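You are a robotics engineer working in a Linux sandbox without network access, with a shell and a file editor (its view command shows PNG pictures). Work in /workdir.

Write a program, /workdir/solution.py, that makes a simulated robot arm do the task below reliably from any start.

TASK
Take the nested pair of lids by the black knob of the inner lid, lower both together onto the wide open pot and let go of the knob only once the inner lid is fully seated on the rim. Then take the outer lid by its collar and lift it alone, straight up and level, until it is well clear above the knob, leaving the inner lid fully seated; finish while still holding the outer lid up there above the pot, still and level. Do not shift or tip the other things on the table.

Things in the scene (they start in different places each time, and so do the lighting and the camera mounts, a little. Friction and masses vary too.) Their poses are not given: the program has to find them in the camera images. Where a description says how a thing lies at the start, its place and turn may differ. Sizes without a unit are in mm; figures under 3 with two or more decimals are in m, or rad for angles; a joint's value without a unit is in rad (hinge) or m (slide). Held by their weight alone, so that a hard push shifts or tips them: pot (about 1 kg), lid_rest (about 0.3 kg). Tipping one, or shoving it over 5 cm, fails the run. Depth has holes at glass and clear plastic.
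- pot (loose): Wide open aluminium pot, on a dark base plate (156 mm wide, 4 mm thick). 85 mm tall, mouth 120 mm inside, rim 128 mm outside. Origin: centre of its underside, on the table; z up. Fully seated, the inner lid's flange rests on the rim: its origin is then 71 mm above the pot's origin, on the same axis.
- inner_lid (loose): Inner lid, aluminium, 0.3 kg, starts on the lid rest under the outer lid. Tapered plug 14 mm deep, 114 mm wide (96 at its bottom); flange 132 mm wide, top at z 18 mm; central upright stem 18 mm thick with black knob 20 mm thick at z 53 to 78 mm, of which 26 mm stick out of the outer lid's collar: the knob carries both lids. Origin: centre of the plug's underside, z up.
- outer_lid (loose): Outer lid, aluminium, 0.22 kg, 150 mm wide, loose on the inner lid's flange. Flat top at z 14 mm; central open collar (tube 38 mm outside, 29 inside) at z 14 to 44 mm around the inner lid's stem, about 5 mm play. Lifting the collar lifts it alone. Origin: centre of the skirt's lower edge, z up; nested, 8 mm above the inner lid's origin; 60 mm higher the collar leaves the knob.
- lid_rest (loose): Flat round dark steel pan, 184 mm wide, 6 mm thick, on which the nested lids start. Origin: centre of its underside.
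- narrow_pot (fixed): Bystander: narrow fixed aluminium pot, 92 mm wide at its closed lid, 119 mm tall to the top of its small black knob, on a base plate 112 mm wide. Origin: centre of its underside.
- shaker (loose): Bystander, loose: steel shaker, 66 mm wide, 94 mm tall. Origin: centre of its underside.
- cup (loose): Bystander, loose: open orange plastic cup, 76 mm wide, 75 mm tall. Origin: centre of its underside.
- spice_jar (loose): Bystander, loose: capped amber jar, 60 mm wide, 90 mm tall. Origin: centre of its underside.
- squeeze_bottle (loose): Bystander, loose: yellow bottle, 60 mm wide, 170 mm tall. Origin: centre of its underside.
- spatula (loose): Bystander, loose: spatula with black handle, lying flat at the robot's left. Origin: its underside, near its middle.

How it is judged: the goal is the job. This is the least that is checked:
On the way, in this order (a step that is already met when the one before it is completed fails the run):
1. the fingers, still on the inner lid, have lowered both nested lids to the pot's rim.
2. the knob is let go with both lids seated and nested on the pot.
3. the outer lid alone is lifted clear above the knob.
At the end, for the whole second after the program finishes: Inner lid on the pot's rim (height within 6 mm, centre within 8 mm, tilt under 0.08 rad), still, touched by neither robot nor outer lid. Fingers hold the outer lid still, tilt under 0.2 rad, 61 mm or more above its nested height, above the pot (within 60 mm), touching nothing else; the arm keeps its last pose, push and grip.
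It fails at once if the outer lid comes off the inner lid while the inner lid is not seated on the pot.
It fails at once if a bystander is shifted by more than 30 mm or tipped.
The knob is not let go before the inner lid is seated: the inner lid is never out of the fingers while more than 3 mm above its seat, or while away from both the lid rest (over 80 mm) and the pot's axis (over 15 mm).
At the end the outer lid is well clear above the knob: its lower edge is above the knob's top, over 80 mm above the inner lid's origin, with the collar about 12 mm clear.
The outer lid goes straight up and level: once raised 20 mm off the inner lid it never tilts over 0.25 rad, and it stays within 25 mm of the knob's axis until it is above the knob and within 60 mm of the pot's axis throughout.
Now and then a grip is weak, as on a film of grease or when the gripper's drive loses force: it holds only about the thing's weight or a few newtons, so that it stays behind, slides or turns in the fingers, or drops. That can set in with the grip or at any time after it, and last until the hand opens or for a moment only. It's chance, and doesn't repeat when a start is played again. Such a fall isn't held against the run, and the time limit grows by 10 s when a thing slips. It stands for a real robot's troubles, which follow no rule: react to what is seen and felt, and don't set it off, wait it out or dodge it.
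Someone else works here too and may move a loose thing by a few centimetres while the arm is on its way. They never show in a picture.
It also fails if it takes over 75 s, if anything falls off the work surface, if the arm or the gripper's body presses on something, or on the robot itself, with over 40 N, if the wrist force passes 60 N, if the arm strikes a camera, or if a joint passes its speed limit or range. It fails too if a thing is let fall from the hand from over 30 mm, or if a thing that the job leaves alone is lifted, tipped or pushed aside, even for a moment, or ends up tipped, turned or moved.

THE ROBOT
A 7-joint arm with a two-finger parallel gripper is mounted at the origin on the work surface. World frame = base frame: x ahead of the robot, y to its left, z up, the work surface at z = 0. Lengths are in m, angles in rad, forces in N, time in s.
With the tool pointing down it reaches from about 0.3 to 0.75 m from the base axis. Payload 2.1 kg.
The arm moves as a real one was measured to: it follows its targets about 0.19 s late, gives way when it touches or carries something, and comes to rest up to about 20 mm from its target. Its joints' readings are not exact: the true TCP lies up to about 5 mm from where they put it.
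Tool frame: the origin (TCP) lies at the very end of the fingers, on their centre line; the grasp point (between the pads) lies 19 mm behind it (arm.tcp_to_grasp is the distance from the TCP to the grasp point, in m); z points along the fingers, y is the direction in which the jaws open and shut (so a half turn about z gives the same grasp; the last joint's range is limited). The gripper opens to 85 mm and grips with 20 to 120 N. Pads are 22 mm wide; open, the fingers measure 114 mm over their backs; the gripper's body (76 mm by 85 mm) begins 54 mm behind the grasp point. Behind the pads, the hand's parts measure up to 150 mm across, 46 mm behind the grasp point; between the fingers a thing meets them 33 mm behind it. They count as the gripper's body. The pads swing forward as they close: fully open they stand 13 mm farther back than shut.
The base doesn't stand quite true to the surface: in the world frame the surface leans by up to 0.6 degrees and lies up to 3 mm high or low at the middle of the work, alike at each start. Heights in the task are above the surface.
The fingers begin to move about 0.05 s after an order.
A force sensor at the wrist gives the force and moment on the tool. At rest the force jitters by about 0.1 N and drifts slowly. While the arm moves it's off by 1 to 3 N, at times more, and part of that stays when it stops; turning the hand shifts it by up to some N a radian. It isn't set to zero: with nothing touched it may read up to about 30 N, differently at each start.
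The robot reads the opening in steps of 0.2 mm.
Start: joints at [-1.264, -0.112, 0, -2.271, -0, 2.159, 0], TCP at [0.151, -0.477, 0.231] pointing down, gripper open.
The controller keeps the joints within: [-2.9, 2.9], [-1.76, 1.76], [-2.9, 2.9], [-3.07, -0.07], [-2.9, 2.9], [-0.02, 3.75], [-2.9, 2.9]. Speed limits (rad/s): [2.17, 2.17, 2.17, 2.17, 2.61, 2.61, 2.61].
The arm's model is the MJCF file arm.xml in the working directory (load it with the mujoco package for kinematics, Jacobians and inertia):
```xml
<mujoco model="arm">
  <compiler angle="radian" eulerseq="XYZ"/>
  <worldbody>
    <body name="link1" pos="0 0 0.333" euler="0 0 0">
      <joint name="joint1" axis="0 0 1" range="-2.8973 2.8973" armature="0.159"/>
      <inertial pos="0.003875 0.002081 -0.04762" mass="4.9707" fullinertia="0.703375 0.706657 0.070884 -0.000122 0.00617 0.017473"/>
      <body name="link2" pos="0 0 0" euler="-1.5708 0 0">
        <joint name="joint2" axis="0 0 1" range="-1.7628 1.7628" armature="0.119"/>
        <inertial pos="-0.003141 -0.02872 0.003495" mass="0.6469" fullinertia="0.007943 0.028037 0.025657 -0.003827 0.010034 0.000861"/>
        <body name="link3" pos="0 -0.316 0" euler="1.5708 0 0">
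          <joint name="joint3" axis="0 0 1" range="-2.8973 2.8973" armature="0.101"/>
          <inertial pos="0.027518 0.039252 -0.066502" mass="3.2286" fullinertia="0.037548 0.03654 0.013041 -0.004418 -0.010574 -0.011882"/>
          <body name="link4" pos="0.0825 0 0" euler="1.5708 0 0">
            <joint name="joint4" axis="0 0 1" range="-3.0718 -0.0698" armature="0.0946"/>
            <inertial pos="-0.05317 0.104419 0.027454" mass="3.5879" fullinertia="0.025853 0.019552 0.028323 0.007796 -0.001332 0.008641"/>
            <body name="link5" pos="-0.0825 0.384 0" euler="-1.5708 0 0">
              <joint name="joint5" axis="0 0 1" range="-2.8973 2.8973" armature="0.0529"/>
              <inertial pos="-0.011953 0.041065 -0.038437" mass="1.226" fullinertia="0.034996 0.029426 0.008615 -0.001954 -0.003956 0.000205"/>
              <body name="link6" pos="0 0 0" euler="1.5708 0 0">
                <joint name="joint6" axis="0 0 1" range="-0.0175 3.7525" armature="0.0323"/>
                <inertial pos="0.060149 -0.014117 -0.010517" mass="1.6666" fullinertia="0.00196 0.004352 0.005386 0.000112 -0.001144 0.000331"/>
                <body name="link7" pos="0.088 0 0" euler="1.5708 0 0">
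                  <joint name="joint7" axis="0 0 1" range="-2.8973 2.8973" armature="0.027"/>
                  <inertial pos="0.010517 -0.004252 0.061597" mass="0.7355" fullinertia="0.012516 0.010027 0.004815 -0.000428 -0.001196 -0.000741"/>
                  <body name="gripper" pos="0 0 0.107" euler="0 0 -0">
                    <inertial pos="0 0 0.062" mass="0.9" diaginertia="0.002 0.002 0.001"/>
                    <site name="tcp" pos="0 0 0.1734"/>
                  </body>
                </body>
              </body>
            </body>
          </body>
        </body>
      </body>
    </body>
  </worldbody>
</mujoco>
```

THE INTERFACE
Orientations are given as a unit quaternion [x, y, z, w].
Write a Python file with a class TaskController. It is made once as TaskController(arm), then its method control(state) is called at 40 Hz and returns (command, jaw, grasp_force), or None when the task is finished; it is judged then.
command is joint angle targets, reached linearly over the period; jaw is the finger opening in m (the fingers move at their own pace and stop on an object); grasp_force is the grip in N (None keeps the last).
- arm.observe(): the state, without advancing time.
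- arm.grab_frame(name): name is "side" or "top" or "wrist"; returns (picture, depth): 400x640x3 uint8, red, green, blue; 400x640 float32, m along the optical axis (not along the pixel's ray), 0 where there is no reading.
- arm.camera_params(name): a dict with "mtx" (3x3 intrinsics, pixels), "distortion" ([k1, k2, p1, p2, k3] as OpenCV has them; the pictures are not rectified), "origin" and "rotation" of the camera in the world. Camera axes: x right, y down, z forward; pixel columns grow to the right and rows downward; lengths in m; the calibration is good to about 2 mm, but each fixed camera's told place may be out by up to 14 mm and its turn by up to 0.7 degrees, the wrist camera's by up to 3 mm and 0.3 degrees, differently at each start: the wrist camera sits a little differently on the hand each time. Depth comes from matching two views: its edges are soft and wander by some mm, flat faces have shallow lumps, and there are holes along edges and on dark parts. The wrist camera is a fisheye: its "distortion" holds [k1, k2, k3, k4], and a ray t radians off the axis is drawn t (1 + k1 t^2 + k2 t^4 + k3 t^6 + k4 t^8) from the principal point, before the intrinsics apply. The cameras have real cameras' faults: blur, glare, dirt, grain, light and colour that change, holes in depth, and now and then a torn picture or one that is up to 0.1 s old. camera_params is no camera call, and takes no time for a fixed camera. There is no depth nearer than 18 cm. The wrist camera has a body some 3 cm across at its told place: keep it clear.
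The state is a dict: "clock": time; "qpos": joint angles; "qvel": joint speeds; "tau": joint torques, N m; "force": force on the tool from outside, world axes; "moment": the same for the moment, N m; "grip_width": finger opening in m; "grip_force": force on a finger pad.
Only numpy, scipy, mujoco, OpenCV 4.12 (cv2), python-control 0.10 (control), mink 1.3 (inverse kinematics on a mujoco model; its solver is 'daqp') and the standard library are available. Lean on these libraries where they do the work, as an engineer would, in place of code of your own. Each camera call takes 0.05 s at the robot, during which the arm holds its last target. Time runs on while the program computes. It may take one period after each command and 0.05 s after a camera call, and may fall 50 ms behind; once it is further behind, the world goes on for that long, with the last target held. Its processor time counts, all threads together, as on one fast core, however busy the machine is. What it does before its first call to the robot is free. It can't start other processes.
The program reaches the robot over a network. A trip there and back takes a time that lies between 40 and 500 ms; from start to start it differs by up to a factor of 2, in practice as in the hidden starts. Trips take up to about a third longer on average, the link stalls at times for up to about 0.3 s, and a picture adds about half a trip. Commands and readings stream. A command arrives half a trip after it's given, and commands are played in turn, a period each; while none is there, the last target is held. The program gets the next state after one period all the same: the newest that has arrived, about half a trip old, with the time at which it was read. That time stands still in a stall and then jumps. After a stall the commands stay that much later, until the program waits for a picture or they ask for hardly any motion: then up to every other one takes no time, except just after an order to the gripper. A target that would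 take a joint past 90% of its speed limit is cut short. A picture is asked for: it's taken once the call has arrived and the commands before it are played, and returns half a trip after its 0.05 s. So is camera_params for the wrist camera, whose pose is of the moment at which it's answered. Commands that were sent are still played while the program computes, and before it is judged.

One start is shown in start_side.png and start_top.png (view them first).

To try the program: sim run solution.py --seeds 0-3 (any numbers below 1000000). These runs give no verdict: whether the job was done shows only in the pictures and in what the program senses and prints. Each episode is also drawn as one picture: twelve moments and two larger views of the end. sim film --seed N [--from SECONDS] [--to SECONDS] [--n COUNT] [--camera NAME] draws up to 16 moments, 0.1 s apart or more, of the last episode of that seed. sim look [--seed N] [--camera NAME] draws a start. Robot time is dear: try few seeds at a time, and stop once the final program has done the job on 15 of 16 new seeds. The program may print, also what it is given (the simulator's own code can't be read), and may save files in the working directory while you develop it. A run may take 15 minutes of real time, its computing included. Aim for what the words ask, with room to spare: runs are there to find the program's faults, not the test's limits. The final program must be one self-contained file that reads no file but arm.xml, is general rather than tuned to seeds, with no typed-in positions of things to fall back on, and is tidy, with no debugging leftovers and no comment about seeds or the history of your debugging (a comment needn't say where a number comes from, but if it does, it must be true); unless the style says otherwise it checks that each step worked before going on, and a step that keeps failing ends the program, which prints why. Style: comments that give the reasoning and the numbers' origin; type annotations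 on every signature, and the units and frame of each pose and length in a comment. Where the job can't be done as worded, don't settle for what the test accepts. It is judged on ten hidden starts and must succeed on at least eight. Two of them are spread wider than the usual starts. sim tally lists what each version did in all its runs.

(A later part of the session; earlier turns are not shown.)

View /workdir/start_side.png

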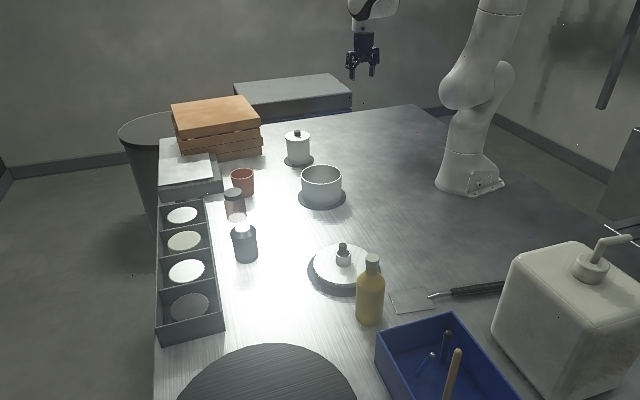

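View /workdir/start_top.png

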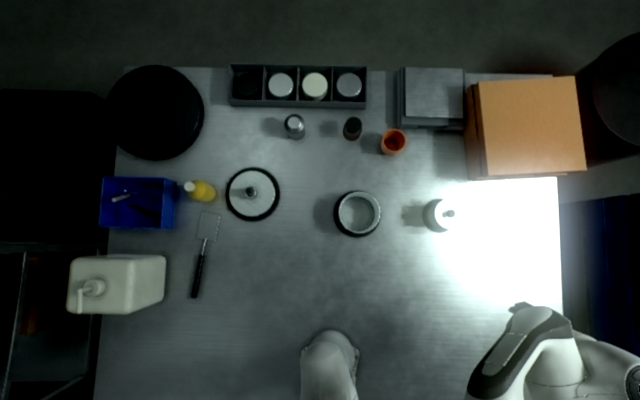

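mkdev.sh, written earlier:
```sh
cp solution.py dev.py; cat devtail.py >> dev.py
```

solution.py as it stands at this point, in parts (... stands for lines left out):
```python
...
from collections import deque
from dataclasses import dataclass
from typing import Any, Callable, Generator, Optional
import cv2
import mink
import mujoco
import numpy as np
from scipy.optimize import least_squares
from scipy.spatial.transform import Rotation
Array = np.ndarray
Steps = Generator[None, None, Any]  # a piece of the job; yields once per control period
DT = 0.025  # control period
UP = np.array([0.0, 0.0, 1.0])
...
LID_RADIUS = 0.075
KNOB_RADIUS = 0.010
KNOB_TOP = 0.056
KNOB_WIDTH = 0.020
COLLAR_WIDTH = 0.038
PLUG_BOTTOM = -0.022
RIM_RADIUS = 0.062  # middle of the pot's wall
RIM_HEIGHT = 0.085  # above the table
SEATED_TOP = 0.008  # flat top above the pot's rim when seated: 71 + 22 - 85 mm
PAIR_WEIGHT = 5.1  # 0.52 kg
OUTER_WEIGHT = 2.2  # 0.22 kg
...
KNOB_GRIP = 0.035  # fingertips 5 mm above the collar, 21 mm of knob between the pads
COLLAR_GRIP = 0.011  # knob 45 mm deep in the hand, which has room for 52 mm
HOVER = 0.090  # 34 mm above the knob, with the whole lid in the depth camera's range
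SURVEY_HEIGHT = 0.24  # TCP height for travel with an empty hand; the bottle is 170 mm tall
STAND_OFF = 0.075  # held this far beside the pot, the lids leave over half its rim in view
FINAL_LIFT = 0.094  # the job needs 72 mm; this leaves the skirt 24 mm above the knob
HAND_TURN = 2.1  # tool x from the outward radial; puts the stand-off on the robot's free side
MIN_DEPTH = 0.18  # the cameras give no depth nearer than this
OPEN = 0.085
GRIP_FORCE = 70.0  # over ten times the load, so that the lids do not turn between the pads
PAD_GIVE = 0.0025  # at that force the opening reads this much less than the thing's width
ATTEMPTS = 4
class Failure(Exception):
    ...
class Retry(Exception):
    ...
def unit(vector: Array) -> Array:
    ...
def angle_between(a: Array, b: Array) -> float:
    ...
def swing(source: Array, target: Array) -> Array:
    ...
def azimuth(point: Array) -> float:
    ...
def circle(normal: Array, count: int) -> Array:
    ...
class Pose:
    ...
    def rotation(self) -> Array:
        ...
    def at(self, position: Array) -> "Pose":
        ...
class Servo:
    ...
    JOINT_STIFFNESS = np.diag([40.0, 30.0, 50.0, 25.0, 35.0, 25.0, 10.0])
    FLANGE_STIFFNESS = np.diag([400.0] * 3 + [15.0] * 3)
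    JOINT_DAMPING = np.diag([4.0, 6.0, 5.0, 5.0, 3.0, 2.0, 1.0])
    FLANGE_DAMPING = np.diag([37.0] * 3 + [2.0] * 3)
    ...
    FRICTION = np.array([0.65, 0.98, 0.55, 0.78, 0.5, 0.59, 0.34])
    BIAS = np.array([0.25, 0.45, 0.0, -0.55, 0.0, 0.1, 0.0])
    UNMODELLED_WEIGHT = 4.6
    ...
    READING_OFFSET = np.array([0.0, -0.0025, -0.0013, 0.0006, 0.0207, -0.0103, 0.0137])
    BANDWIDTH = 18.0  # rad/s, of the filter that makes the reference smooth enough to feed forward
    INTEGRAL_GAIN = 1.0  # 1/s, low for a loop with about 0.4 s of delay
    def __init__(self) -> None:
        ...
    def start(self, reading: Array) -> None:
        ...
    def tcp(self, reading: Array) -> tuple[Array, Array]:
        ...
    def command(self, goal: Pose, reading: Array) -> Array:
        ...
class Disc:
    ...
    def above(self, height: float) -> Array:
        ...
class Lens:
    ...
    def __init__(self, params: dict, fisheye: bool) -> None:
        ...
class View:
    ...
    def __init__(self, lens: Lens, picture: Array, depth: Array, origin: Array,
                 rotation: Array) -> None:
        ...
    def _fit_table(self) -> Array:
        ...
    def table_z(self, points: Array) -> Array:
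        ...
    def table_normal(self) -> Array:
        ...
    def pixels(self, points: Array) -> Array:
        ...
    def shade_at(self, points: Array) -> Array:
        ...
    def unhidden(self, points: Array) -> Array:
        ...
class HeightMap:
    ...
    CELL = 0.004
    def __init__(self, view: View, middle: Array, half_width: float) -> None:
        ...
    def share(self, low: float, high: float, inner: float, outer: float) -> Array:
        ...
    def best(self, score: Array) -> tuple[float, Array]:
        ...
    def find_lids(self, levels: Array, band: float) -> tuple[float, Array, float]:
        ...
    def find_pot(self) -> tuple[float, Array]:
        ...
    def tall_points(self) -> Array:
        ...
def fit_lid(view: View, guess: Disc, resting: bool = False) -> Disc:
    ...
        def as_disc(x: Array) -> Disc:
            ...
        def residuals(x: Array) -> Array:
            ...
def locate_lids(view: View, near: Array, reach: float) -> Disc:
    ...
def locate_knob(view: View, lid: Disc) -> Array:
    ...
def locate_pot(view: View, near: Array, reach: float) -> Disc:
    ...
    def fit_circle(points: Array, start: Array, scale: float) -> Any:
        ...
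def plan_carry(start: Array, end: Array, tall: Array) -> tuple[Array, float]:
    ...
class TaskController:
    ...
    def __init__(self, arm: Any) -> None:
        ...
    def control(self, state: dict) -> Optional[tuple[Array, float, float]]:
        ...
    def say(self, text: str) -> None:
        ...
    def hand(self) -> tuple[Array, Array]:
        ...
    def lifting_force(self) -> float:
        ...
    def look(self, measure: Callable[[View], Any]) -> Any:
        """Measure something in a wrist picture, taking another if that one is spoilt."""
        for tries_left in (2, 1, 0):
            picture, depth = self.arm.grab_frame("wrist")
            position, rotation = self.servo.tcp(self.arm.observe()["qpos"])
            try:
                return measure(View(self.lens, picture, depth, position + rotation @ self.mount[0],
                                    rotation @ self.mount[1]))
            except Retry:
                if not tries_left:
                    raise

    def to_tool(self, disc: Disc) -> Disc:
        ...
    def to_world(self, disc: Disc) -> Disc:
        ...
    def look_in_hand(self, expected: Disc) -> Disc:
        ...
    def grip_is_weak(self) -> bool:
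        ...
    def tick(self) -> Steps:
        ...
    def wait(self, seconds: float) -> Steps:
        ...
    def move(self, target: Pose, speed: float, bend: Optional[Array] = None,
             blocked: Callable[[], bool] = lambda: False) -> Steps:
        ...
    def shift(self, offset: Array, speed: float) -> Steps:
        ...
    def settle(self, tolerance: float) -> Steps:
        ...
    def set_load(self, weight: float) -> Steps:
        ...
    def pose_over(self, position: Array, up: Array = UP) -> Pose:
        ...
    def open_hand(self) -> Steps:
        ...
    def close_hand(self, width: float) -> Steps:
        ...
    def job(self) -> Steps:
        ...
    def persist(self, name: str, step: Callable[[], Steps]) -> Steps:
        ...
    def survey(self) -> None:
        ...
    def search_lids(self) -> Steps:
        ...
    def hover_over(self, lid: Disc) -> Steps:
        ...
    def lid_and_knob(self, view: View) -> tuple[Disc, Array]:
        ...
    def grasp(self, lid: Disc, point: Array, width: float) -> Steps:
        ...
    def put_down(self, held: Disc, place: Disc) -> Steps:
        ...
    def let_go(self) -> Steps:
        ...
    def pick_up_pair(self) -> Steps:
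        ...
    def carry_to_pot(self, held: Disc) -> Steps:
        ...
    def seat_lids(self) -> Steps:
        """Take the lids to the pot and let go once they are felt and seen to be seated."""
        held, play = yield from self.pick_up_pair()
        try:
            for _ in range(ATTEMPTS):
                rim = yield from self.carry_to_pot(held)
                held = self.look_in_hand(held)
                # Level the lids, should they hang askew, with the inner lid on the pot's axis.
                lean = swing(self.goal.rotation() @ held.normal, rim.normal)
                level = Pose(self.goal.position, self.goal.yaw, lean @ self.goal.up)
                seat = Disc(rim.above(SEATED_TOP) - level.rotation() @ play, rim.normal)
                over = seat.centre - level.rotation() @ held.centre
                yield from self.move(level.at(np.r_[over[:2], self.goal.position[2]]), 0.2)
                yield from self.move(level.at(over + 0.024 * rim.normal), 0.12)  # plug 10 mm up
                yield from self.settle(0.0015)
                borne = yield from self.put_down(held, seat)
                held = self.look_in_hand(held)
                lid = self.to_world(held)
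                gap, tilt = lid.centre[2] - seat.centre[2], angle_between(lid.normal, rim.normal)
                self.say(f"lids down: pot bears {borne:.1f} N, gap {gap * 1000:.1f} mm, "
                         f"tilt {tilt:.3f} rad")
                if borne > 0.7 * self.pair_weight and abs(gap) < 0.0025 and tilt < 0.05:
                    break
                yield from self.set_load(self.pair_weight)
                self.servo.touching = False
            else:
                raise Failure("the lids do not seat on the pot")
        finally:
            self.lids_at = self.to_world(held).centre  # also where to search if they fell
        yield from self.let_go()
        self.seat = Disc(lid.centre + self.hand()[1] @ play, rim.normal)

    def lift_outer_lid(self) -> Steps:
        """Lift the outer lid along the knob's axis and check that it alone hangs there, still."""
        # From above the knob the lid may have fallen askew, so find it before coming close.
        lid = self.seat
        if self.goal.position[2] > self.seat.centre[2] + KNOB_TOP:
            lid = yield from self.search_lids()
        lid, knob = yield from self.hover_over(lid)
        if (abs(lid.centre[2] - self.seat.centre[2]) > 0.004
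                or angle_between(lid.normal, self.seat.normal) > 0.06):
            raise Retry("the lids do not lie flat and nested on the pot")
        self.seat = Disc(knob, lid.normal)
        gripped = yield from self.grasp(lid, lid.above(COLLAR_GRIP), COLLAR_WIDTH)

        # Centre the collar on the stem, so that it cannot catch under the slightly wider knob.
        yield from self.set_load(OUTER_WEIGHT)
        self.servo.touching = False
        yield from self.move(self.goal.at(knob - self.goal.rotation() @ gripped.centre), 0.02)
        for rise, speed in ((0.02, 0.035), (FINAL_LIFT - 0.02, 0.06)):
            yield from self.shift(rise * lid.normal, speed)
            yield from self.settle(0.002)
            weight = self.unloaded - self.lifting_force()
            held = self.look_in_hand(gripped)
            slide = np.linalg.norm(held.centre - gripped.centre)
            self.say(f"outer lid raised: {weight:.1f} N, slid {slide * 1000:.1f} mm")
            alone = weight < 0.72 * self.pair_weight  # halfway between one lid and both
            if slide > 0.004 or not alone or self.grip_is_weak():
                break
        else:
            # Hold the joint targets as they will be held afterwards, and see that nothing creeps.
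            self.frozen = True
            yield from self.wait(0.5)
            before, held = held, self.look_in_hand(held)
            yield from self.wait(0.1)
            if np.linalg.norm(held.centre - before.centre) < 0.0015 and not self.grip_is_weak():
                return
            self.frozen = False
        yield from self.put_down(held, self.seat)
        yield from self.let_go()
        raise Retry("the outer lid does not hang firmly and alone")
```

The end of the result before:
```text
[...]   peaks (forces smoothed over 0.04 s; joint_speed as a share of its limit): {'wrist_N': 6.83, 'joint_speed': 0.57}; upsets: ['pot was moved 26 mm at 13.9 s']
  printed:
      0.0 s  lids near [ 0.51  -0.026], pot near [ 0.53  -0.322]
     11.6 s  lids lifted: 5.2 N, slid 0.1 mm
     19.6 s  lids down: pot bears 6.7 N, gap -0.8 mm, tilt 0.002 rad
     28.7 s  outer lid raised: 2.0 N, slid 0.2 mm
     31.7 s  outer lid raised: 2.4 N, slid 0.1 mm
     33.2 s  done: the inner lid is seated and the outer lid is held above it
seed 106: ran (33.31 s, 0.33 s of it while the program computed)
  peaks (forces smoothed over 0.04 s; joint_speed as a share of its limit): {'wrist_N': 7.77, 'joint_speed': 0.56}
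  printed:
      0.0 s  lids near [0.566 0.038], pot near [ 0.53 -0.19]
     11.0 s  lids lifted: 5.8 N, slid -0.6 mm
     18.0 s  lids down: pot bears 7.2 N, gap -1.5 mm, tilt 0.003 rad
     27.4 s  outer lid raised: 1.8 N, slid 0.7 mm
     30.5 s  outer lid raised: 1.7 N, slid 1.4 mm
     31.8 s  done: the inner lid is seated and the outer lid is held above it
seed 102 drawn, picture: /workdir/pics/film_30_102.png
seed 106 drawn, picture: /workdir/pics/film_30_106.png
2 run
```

```bash
cd /workdir; cat > ed6.py <<'E'
s=open('solution.py').read()
def rep(a,b):
    global s
    assert s.count(a)==1,(s.count(a),a)
    s=s.replace(a,b)
rep("""            position, rotation = self.servo.tcp(self.arm.observe()["qpos"])
""","""            self.states.append(self.arm.observe())
            position, rotation = self.hand()
""")
rep("""                if borne > 0.7 * self.pair_weight and abs(gap) < 0.0025 and tilt < 0.05:""","""                # The flange cannot sink below the rim, so a negative gap is error of measurement.
                if borne > 0.7 * self.pair_weight and -0.005 < gap < 0.002 and tilt < 0.05:""")
rep("""            alone = weight < 0.72 * self.pair_weight  # halfway between one lid and both
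""","""            alone = weight < 0.72 * max(self.pair_weight, PAIR_WEIGHT)  # between one lid and both
""")
open('solution.py','w').write(s)
E
python ed6.py; awk 'length>100' solution.py; sim run solution.py --seeds 200-207
```

```text
seed 200: ran (32.16 s, 0.35 s of it while the program computed)
  peaks (forces smoothed over 0.04 s; joint_speed as a share of its limit): {'wrist_N': 7.47, 'joint_speed': 0.54}
  printed:
      0.0 s  lids near [0.53  0.118], pot near [ 0.462 -0.062]
     10.8 s  lids lifted: 5.8 N, slid 0.1 mm
     18.0 s  lids down: pot bears 8.6 N, gap 0.7 mm, tilt 0.004 rad
     26.9 s  outer lid raised: 2.4 N, slid 0.4 mm
     29.8 s  outer lid raised: 2.6 N, slid 0.9 mm
     30.7 s  done: the inner lid is seated and the outer lid is held above it
seed 201: ran (36.02 s, 0.34 s of it while the program computed)
  peaks (forces smoothed over 0.04 s; joint_speed as a share of its limit): {'wrist_N': 6.77, 'joint_speed': 0.63}
  printed:
      0.0 s  lids near [ 0.61  -0.302], pot near [ 0.45  -0.054]
     10.1 s  the fingers press too weakly: gripping again
     13.9 s  lids lifted: 5.0 N, slid 0.1 mm
     22.2 s  lids down: pot bears 6.9 N, gap -1.2 mm, tilt 0.003 rad
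     30.6 s  outer lid raised: 2.1 N, slid 0.2 mm
     33.6 s  outer lid raised: 2.2 N, slid 0.8 mm
     34.5 s  done: the inner lid is seated and the outer lid is held above it
seed 202: ran (37.35 s, 0.35 s of it while the program computed)
  peaks (forces smoothed over 0.04 s; joint_speed as a share of its limit): {'wrist_N': 6.37, 'joint_speed': 0.62}
  printed:
      0.0 s  lids near [ 0.418 -0.342], pot near [0.486 0.214]
     12.3 s  lids lifted: 4.8 N, slid 0.0 mm
     22.5 s  lids down: pot bears 4.0 N, gap -0.9 mm, tilt 0.006 rad
     31.6 s  outer lid raised: 2.6 N, slid 0.1 mm
     34.8 s  outer lid raised: 2.2 N, slid 0.2 mm
     35.8 s  done: the inner lid is seated and the outer lid is held above it
seed 203: ran (44.87 s, 0.34 s of it while the program computed)
  peaks (forces smoothed over 0.04 s; joint_speed as a share of its limit): {'wrist_N': 7.44, 'joint_speed': 0.61}; upsets: ['pot was moved 23 mm at 19.1 s']
  printed:
      0.0 s  lids near [ 0.606 -0.242], pot near [0.498 0.09 ]
     14.0 s  lids lifted: 5.5 N, slid 0.1 mm
     21.6 s  lids down: pot bears 0.0 N, gap 13.2 mm, tilt 0.013 rad
     29.4 s  lids down: pot bears 5.6 N, gap -0.5 mm, tilt 0.009 rad
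     39.0 s  outer lid raised: 2.8 N, slid 0.1 mm
     42.3 s  outer lid raised: 2.7 N, slid 1.0 mm
     43.3 s  done: the inner lid is seated and the outer lid is held above it
seed 204: ran (33.41 s, 0.4 s of it while the program computed)
  peaks (forces smoothed over 0.04 s; joint_speed as a share of its limit): {'wrist_N': 7.57, 'joint_speed': 0.66}
  printed:
      0.0 s  lids near [0.594 0.018], pot near [0.422 0.222]
     12.2 s  lids lifted: 5.9 N, slid 0.2 mm
     19.7 s  lids down: pot bears 5.4 N, gap -1.4 mm, tilt 0.001 rad
     28.1 s  outer lid raised: 2.2 N, slid 0.2 mm
     31.0 s  outer lid raised: 2.3 N, slid 0.7 mm
     31.9 s  done: the inner lid is seated and the outer lid is held above it
seed 205: ran (34.31 s, 0.35 s of it while the program computed)
  peaks (forces smoothed over 0.04 s; joint_speed as a share of its limit): {'wrist_N': 6.46, 'joint_speed': 0.54}; upsets: ['pot was moved 21 mm at 7.6 s']
  printed:
      0.0 s  lids near [0.398 0.282], pot near [0.45  0.078]
     12.0 s  lids lifted: 5.0 N, slid -0.0 mm
     19.5 s  lids down: pot bears 8.1 N, gap -0.3 mm, tilt 0.005 rad
     28.9 s  outer lid raised: 2.4 N, slid 0.1 mm
     31.9 s  outer lid raised: 2.2 N, slid 0.2 mm
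     32.8 s  done: the inner lid is seated and the outer lid is held above it
seed 206: ran (43.19 s, 0.41 s of it while the program computed)
  peaks (forces smoothed over 0.04 s; joint_speed as a share of its limit): {'wrist_N': 11.74, 'joint_speed': 0.56}; upsets: ['pot was moved 22 mm at 17.0 s']
  printed:
      0.0 s  lids near [0.53  0.078], pot near [ 0.478 -0.218]
     12.6 s  lids lifted: 5.8 N, slid -0.1 mm
     20.9 s  lids down: pot bears 14.4 N, gap 12.0 mm, tilt 0.028 rad
     28.2 s  lids down: pot bears 5.6 N, gap -1.4 mm, tilt 0.004 rad
     37.5 s  outer lid raised: 1.6 N, slid 0.3 mm
     40.6 s  outer lid raised: 2.0 N, slid 0.3 mm
     41.6 s  done: the inner lid is seated and the outer lid is held above it
seed 207: ran (36.1 s, 0.4 s of it while the program computed)
  peaks (forces smoothed over 0.04 s; joint_speed as a share of its limit): {'wrist_N': 7.44, 'joint_speed': 0.62}; upsets: ['pot was moved 16 mm at 14.5 s']
  printed:
      0.0 s  lids near [ 0.466 -0.29 ], pot near [0.486 0.006]
     12.8 s  lids lifted: 5.4 N, slid -0.1 mm
     21.1 s  lids down: pot bears 7.5 N, gap -0.7 mm, tilt 0.003 rad
     30.4 s  outer lid raised: 2.5 N, slid 0.4 mm
     33.6 s  outer lid raised: 2.1 N, slid 0.6 mm
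     34.6 s  done: the inner lid is seated and the outer lid is held above it
seed 200 drawn, picture: /workdir/pics/film_38_200.png
seed 201 drawn, picture: /workdir/pics/film_38_201.png
seed 202 drawn, picture: /workdir/pics/film_38_202.png
seed 203 drawn, picture: /workdir/pics/film_38_203.png
seed 204 drawn, picture: /workdir/pics/film_38_204.png
seed 205 drawn, picture: /workdir/pics/film_38_205.png
seed 206 drawn, picture: /workdir/pics/film_38_206.png
seed 207 drawn, picture: /workdir/pics/film_38_207.png
8 run
```

```bash
cd /workdir; sim run solution.py --seeds 208-215
```

```text
seed 208: ran (39.01 s, 0.34 s of it while the program computed)
  peaks (forces smoothed over 0.04 s; joint_speed as a share of its limit): {'wrist_N': 6.54, 'joint_speed': 0.55}
  printed:
      0.0 s  lids near [0.482 0.13 ], pot near [ 0.622 -0.15 ]
     12.6 s  lids lifted: 4.8 N, slid 0.1 mm
     22.4 s  lids down: pot bears 7.1 N, gap 0.3 mm, tilt 0.002 rad
     33.3 s  outer lid raised: 2.1 N, slid 0.3 mm
     36.4 s  outer lid raised: 2.3 N, slid 0.1 mm
     37.4 s  done: the inner lid is seated and the outer lid is held above it
seed 209: ran (39.03 s, 0.39 s of it while the program computed)
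  peaks (forces smoothed over 0.04 s; joint_speed as a share of its limit): {'wrist_N': 7.95, 'joint_speed': 0.61}
  printed:
      0.0 s  lids near [0.654 0.034], pot near [0.434 0.178]
     13.5 s  lids lifted: 4.9 N, slid 0.0 mm
     21.9 s  lids down: pot bears 6.9 N, gap -0.9 mm, tilt 0.004 rad
     28.7 s  the fingers press too weakly: gripping again
     33.3 s  outer lid raised: 3.0 N, slid 0.1 mm
     36.4 s  outer lid raised: 2.8 N, slid 0.9 mm
     37.5 s  done: the inner lid is seated and the outer lid is held above it
seed 210: ran (32.18 s, 0.36 s of it while the program computed)
  peaks (forces smoothed over 0.04 s; joint_speed as a share of its limit): {'wrist_N': 7.28, 'joint_speed': 0.57}; upsets: ['pot was moved 23 mm at 12.9 s']
  printed:
      0.0 s  lids near [0.482 0.11 ], pot near [ 0.502 -0.142]
     11.1 s  lids lifted: 5.3 N, slid 0.2 mm
     18.1 s  lids down: pot bears 7.5 N, gap -1.4 mm, tilt 0.004 rad
     26.8 s  outer lid raised: 2.7 N, slid 0.3 mm
     29.8 s  outer lid raised: 2.7 N, slid 0.7 mm
     30.7 s  done: the inner lid is seated and the outer lid is held above it
seed 211: ran (43.37 s, 0.36 s of it while the program computed)
  peaks (forces smoothed over 0.04 s; joint_speed as a share of its limit): {'wrist_N': 7.9, 'joint_speed': 0.52}; upsets: ['pot was moved 22 mm at 19.1 s']
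  printed:
      0.0 s  lids near [0.598 0.278], pot near [ 0.49  -0.318]
     12.8 s  lids lifted: 6.2 N, slid 0.1 mm
     21.2 s  lids down: pot bears 0.0 N, gap 13.4 mm, tilt 0.006 rad
     28.0 s  lids down: pot bears 9.0 N, gap -0.4 mm, tilt 0.003 rad
     38.1 s  outer lid raised: 2.7 N, slid 0.3 mm
     41.0 s  outer lid raised: 2.8 N, slid 1.5 mm
     41.9 s  done: the inner lid is seated and the outer lid is held above it
seed 212: ran (36.07 s, 0.33 s of it while the program computed)
  peaks (forces smoothed over 0.04 s; joint_speed as a share of its limit): {'wrist_N': 7.22, 'joint_speed': 0.63}
  printed:
      0.0 s  lids near [ 0.626 -0.294], pot near [ 0.51  -0.098]
     13.0 s  lids lifted: 4.5 N, slid -0.0 mm
     21.3 s  lids down: pot bears 7.1 N, gap -0.8 mm, tilt 0.001 rad
     30.4 s  outer lid raised: 1.8 N, slid 0.2 mm
     33.5 s  outer lid raised: 2.2 N, slid 0.9 mm
     34.5 s  done: the inner lid is seated and the outer lid is held above it
seed 213: ran (35.56 s, 0.33 s of it while the program computed)
  peaks (forces smoothed over 0.04 s; joint_speed as a share of its limit): {'wrist_N': 7.75, 'joint_speed': 0.63}
  printed:
      0.0 s  lids near [ 0.506 -0.214], pot near [0.514 0.114]
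     11.9 s  lids lifted: 5.6 N, slid 0.0 mm
     19.4 s  lids down: pot bears 7.0 N, gap -1.7 mm, tilt 0.003 rad
     26.1 s  the fingers press too weakly: gripping again
     30.0 s  outer lid raised: 2.1 N, slid 0.8 mm
     33.0 s  outer lid raised: 1.9 N, slid 0.8 mm
     34.1 s  done: the inner lid is seated and the outer lid is held above it
seed 214: ran (34.71 s, 0.35 s of it while the program computed)
  peaks (forces smoothed over 0.04 s; joint_speed as a share of its limit): {'wrist_N': 7.15, 'joint_speed': 0.58}; upsets: ['pot was moved 24 mm at 4.8 s']
  printed:
      0.0 s  lids near [0.486 0.03 ], pot near [ 0.534 -0.17 ]
      9.0 s  the fingers press too weakly: gripping again
     12.7 s  lids lifted: 5.4 N, slid 0.5 mm
     19.9 s  lids down: pot bears 7.5 N, gap 0.1 mm, tilt 0.001 rad
     29.5 s  outer lid raised: 2.4 N, slid 0.2 mm
     32.3 s  outer lid raised: 1.7 N, slid 0.5 mm
     33.2 s  done: the inner lid is seated and the outer lid is held above it
seed 215: ran (34.59 s, 0.34 s of it while the program computed)
  peaks (forces smoothed over 0.04 s; joint_speed as a share of its limit): {'wrist_N': 7.55, 'joint_speed': 0.55}; upsets: ['pot was moved 25 mm at 2.7 s']
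  printed:
      0.0 s  lids near [0.578 0.294], pot near [0.522 0.062]
     12.8 s  lids lifted: 5.7 N, slid -0.1 mm
     20.3 s  lids down: pot bears 8.8 N, gap -1.0 mm, tilt 0.003 rad
     29.1 s  outer lid raised: 2.3 N, slid 0.0 mm
     32.2 s  outer lid raised: 2.6 N, slid 0.2 mm
     33.1 s  done: the inner lid is seated and the outer lid is held above it
seed 208 drawn, picture: /workdir/pics/film_46_208.png
seed 209 drawn, picture: /workdir/pics/film_46_209.png
seed 210 drawn, picture: /workdir/pics/film_46_210.png
seed 211 drawn, picture: /workdir/pics/film_46_211.png
seed 212 drawn, picture: /workdir/pics/film_46_212.png
seed 213 drawn, picture: /workdir/pics/film_46_213.png
seed 214 drawn, picture: /workdir/pics/film_46_214.png
seed 215 drawn, picture: /workdir/pics/film_46_215.png
8 run
```

```bash
cd /workdir; python - <<'E'
import cv2,glob,numpy as np
t=[]
for s in range(200,216):
    im=cv2.imread(glob.glob(f'pics/film_*_{s}.png')[0])
    a=im[0:190,20:240];b=im[450:640,920:1140]
    x=cv2.resize(np.hstack([a,b]),None,fx=1.7,fy=1.7,interpolation=cv2.INTER_CUBIC);x=((x/255.)**.8*255).astype('u1');cv2.putText(x,str(s),(5,310),0,.8,(0,255,255),2);t.append(x)
cv2.imwrite('m.png',np.vstack([np.hstack(t[i:i+2]) for i in range(0,8,2)]));cv2.imwrite('m2.png',np.vstack([np.hstack(t[i:i+2]) for i in range(8,16,2)]))
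E
sim tally solution.py; sed -n 1,62p solution.py
```

View /workdir/m.png

View /workdir/m2.png

```text
versions 1-2: 5 runs
version 3, dev.py: 2 runs, on seeds 0-1; peak wrist force 0 N, highest fall 0 mm, largest shift of a thing to be left alone 0 mm
version 4, dev.py: 2 runs, on seeds 0-1; peak wrist force 8 N, highest fall 1 mm, largest shift of a thing to be left alone 0 mm
version 5, dev.py: 4 runs, on seeds 2-5; peak wrist force 7 N, highest fall 1 mm, largest shift of a thing to be left alone 0 mm
version 6, injA.py: 1 runs, on seeds 6; peak wrist force 8 N, highest fall 81 mm, largest shift of a thing to be left alone 0 mm
version 7, injB.py: 1 runs, on seeds 4; peak wrist force 7 N, highest fall 20 mm, largest shift of a thing to be left alone 0 mm
version 8, injC.py: 1 runs, on seeds 5; peak wrist force 7 N, highest fall 63 mm, largest shift of a thing to be left alone 0 mm
version 9, injD.py: 1 runs, on seeds 7; peak wrist force 7 N, highest fall 27 mm, largest shift of a thing to be left alone 0 mm
version 10, injD.py: 1 runs, on seeds 7; peak wrist force 7 N, highest fall 16 mm, largest shift of a thing to be left alone 94 mm
version 11, solution.py: 8 runs, on seeds 100-107; peak wrist force 8 N, highest fall 1 mm, largest shift of a thing to be left alone 0 mm
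version 12, dev.py: 2 runs, on seeds 102,106; peak wrist force 8 N, highest fall 0 mm, largest shift of a thing to be left alone 0 mm
version 13, solution.py: 2 runs, on seeds 102,106; peak wrist force 8 N, highest fall 1 mm, largest shift of a thing to be left alone 0 mm
version 14, solution.py as it stands: 16 runs, on seeds 200-215; peak wrist force 12 N, highest fall 1 mm, largest shift of a thing to be left alone 0 mm
"""Seat a nested pair of lids on the open pot, then lift the outer lid off alone.

The top camera gives the rough layout. The wrist camera measures the lids and the pot from
close by, and the held lid in the hand, so that most calibration errors cancel. Every grip is
checked by the finger opening, the weight on the wrist and a picture, and is redone if it slips.

Lengths are in m, angles in rad, forces in N, times in s. Positions and directions are in the
world (base) frame unless a comment names another frame.
"""
from collections import deque
from dataclasses import dataclass
from typing import Any, Callable, Generator, Optional

import cv2
import mink
import mujoco
import numpy as np
from scipy.optimize import least_squares
from scipy.spatial.transform import Rotation

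Array = np.ndarray
Steps = Generator[None, None, Any]  # a piece of the job; yields once per control period

DT = 0.025  # control period
UP = np.array([0.0, 0.0, 1.0])

# Sizes from the task. Heights on the lids are along their axis from the outer lid's flat top
# (22 mm above the inner lid's origin), because that disc is what the camera measures.
LID_RADIUS = 0.075
KNOB_RADIUS = 0.010
KNOB_TOP = 0.056
KNOB_WIDTH = 0.020
COLLAR_WIDTH = 0.038
PLUG_BOTTOM = -0.022
RIM_RADIUS = 0.062  # middle of the pot's wall
RIM_HEIGHT = 0.085  # above the table
SEATED_TOP = 0.008  # flat top above the pot's rim when seated: 71 + 22 - 85 mm
PAIR_WEIGHT = 5.1  # 0.52 kg
OUTER_WEIGHT = 2.2  # 0.22 kg

# TCP heights above the flat top.
KNOB_GRIP = 0.035  # fingertips 5 mm above the collar, 21 mm of knob between the pads
COLLAR_GRIP = 0.011  # knob 45 mm deep in the hand, which has room for 52 mm
HOVER = 0.090  # 34 mm above the knob, with the whole lid in the depth camera's range

SURVEY_HEIGHT = 0.24  # TCP height for travel with an empty hand; the bottle is 170 mm tall
STAND_OFF = 0.075  # held this far beside the pot, the lids leave over half its rim in view
FINAL_LIFT = 0.094  # the job needs 72 mm; this leaves the skirt 24 mm above the knob
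HAND_TURN = 2.1  # tool x from the outward radial; puts the stand-off on the robot's free side
MIN_DEPTH = 0.18  # the cameras give no depth nearer than this
OPEN = 0.085
GRIP_FORCE = 70.0  # over ten times the load, so that the lids do not turn between the pads
PAD_GIVE = 0.0025  # at that force the opening reads this much less than the thing's width
ATTEMPTS = 4


class Failure(Exception):
    """The job cannot go on."""


class Retry(Exception):
    """A step did not work, but may if it is started again."""
```

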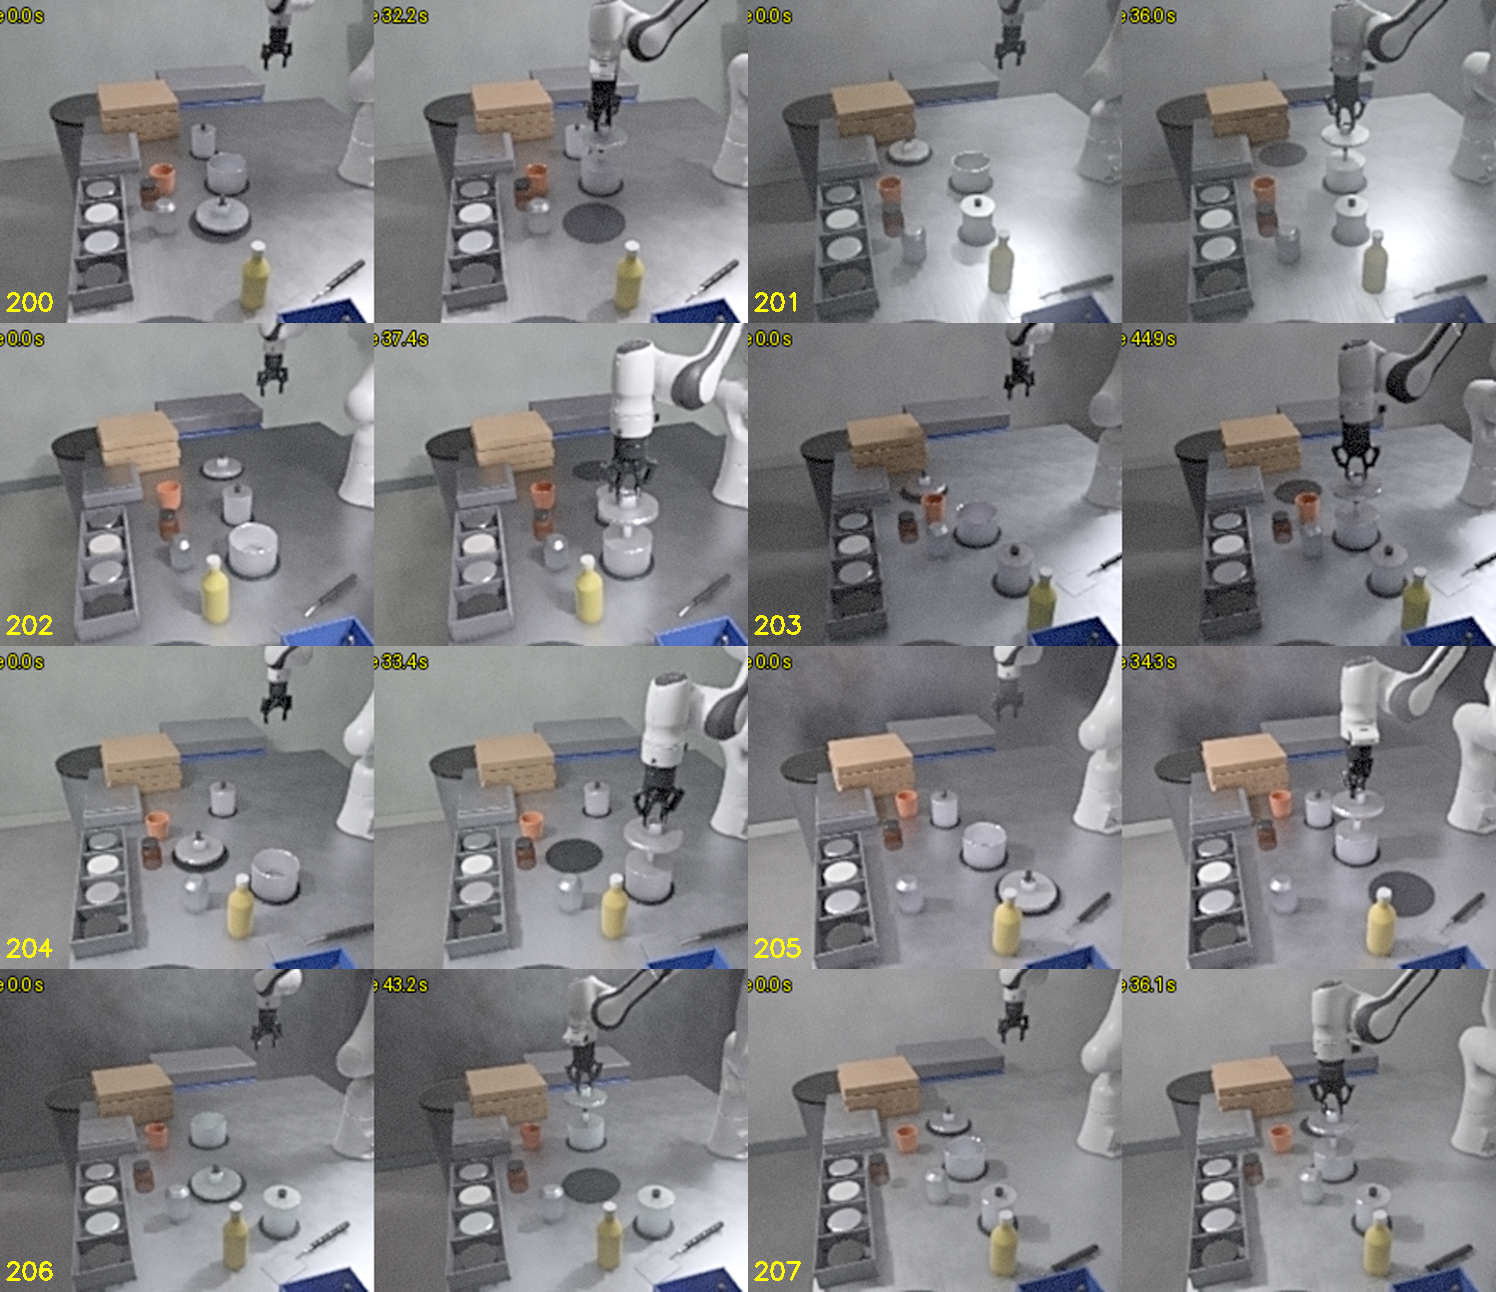

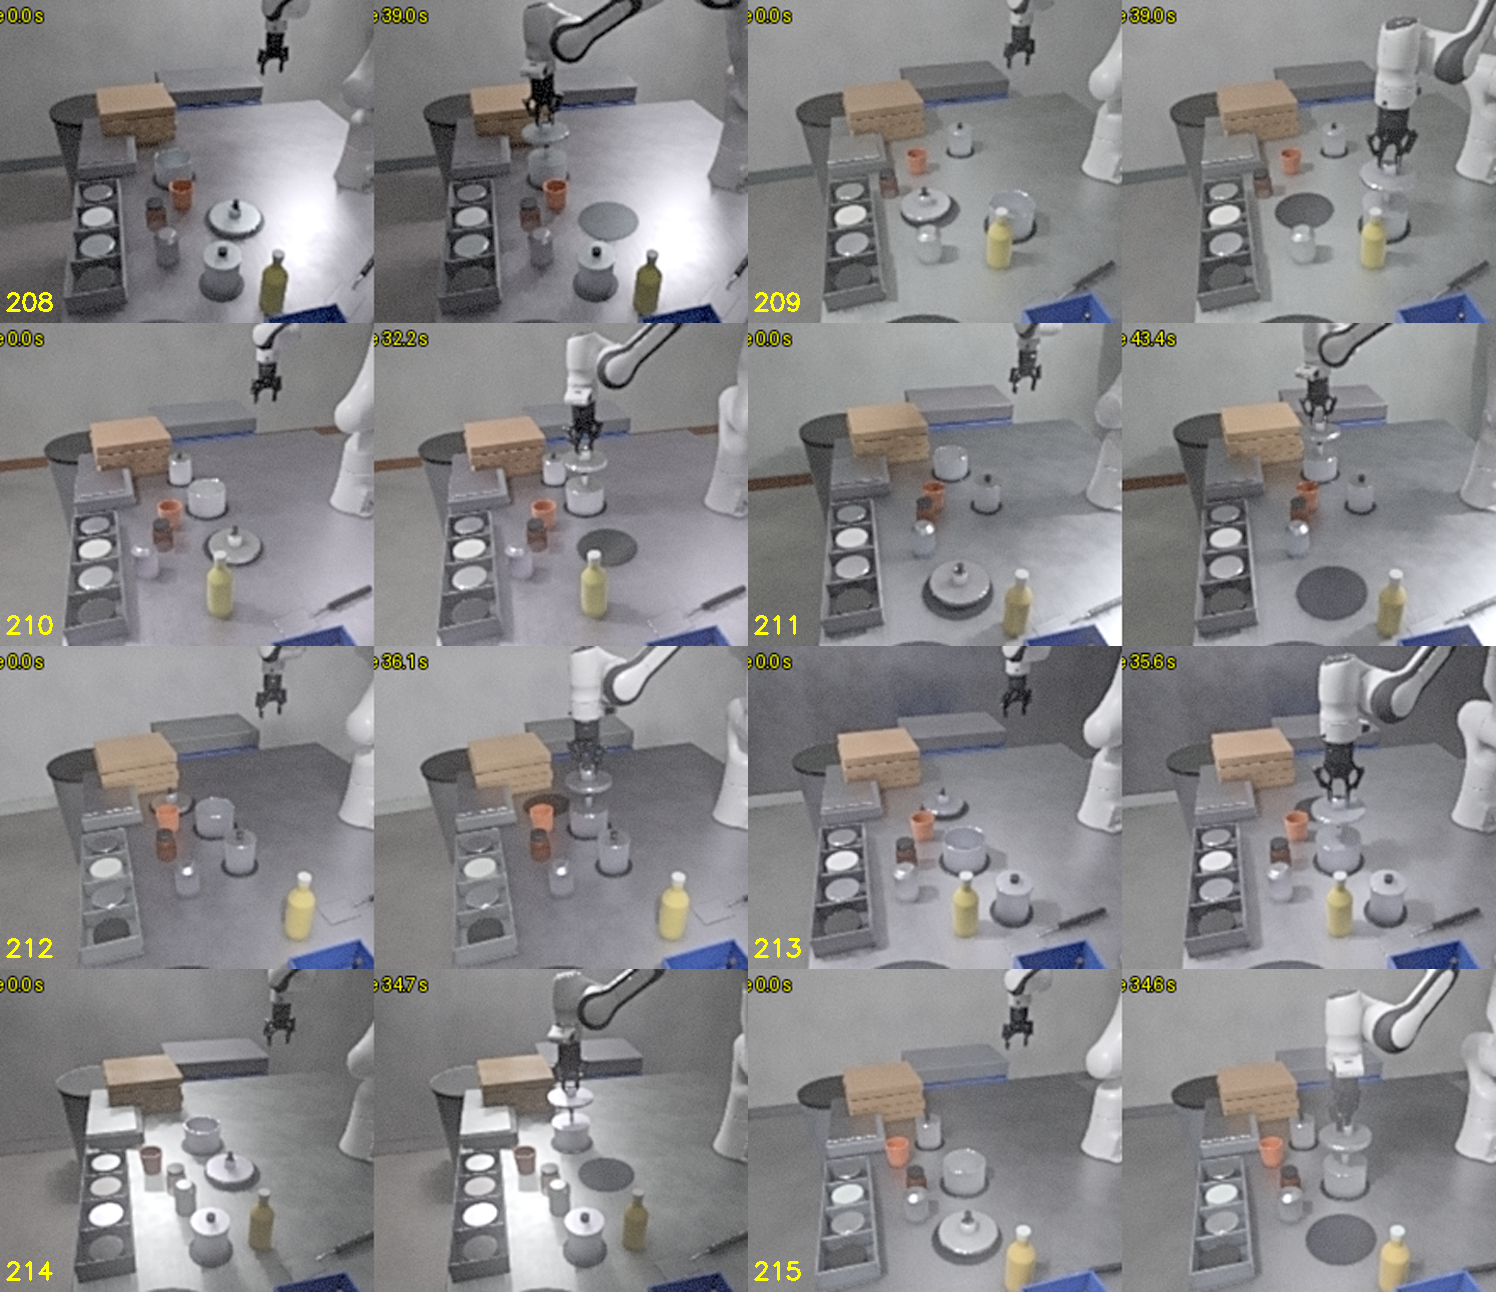

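```bash
cd /workdir; rm -rf data __pycache__ cal*.py cal.pkl core.py dev.py devtail.py ed*.py id*.py inj*.py mkdev.sh ov.py pl.py probe*.py t1.py t2.py v.py v2.py v3.py v4.py m.png m2.png; ls; sim tally solution.py | tail -1
```

```text
arm.xml
pics
solution.py
start_side.png
start_top.png
version 14, solution.py as it stands: 16 runs, on seeds 200-215; peak wrist force 12 N, highest fall 1 mm, largest shift of a thing to be left alone 0 mm
```

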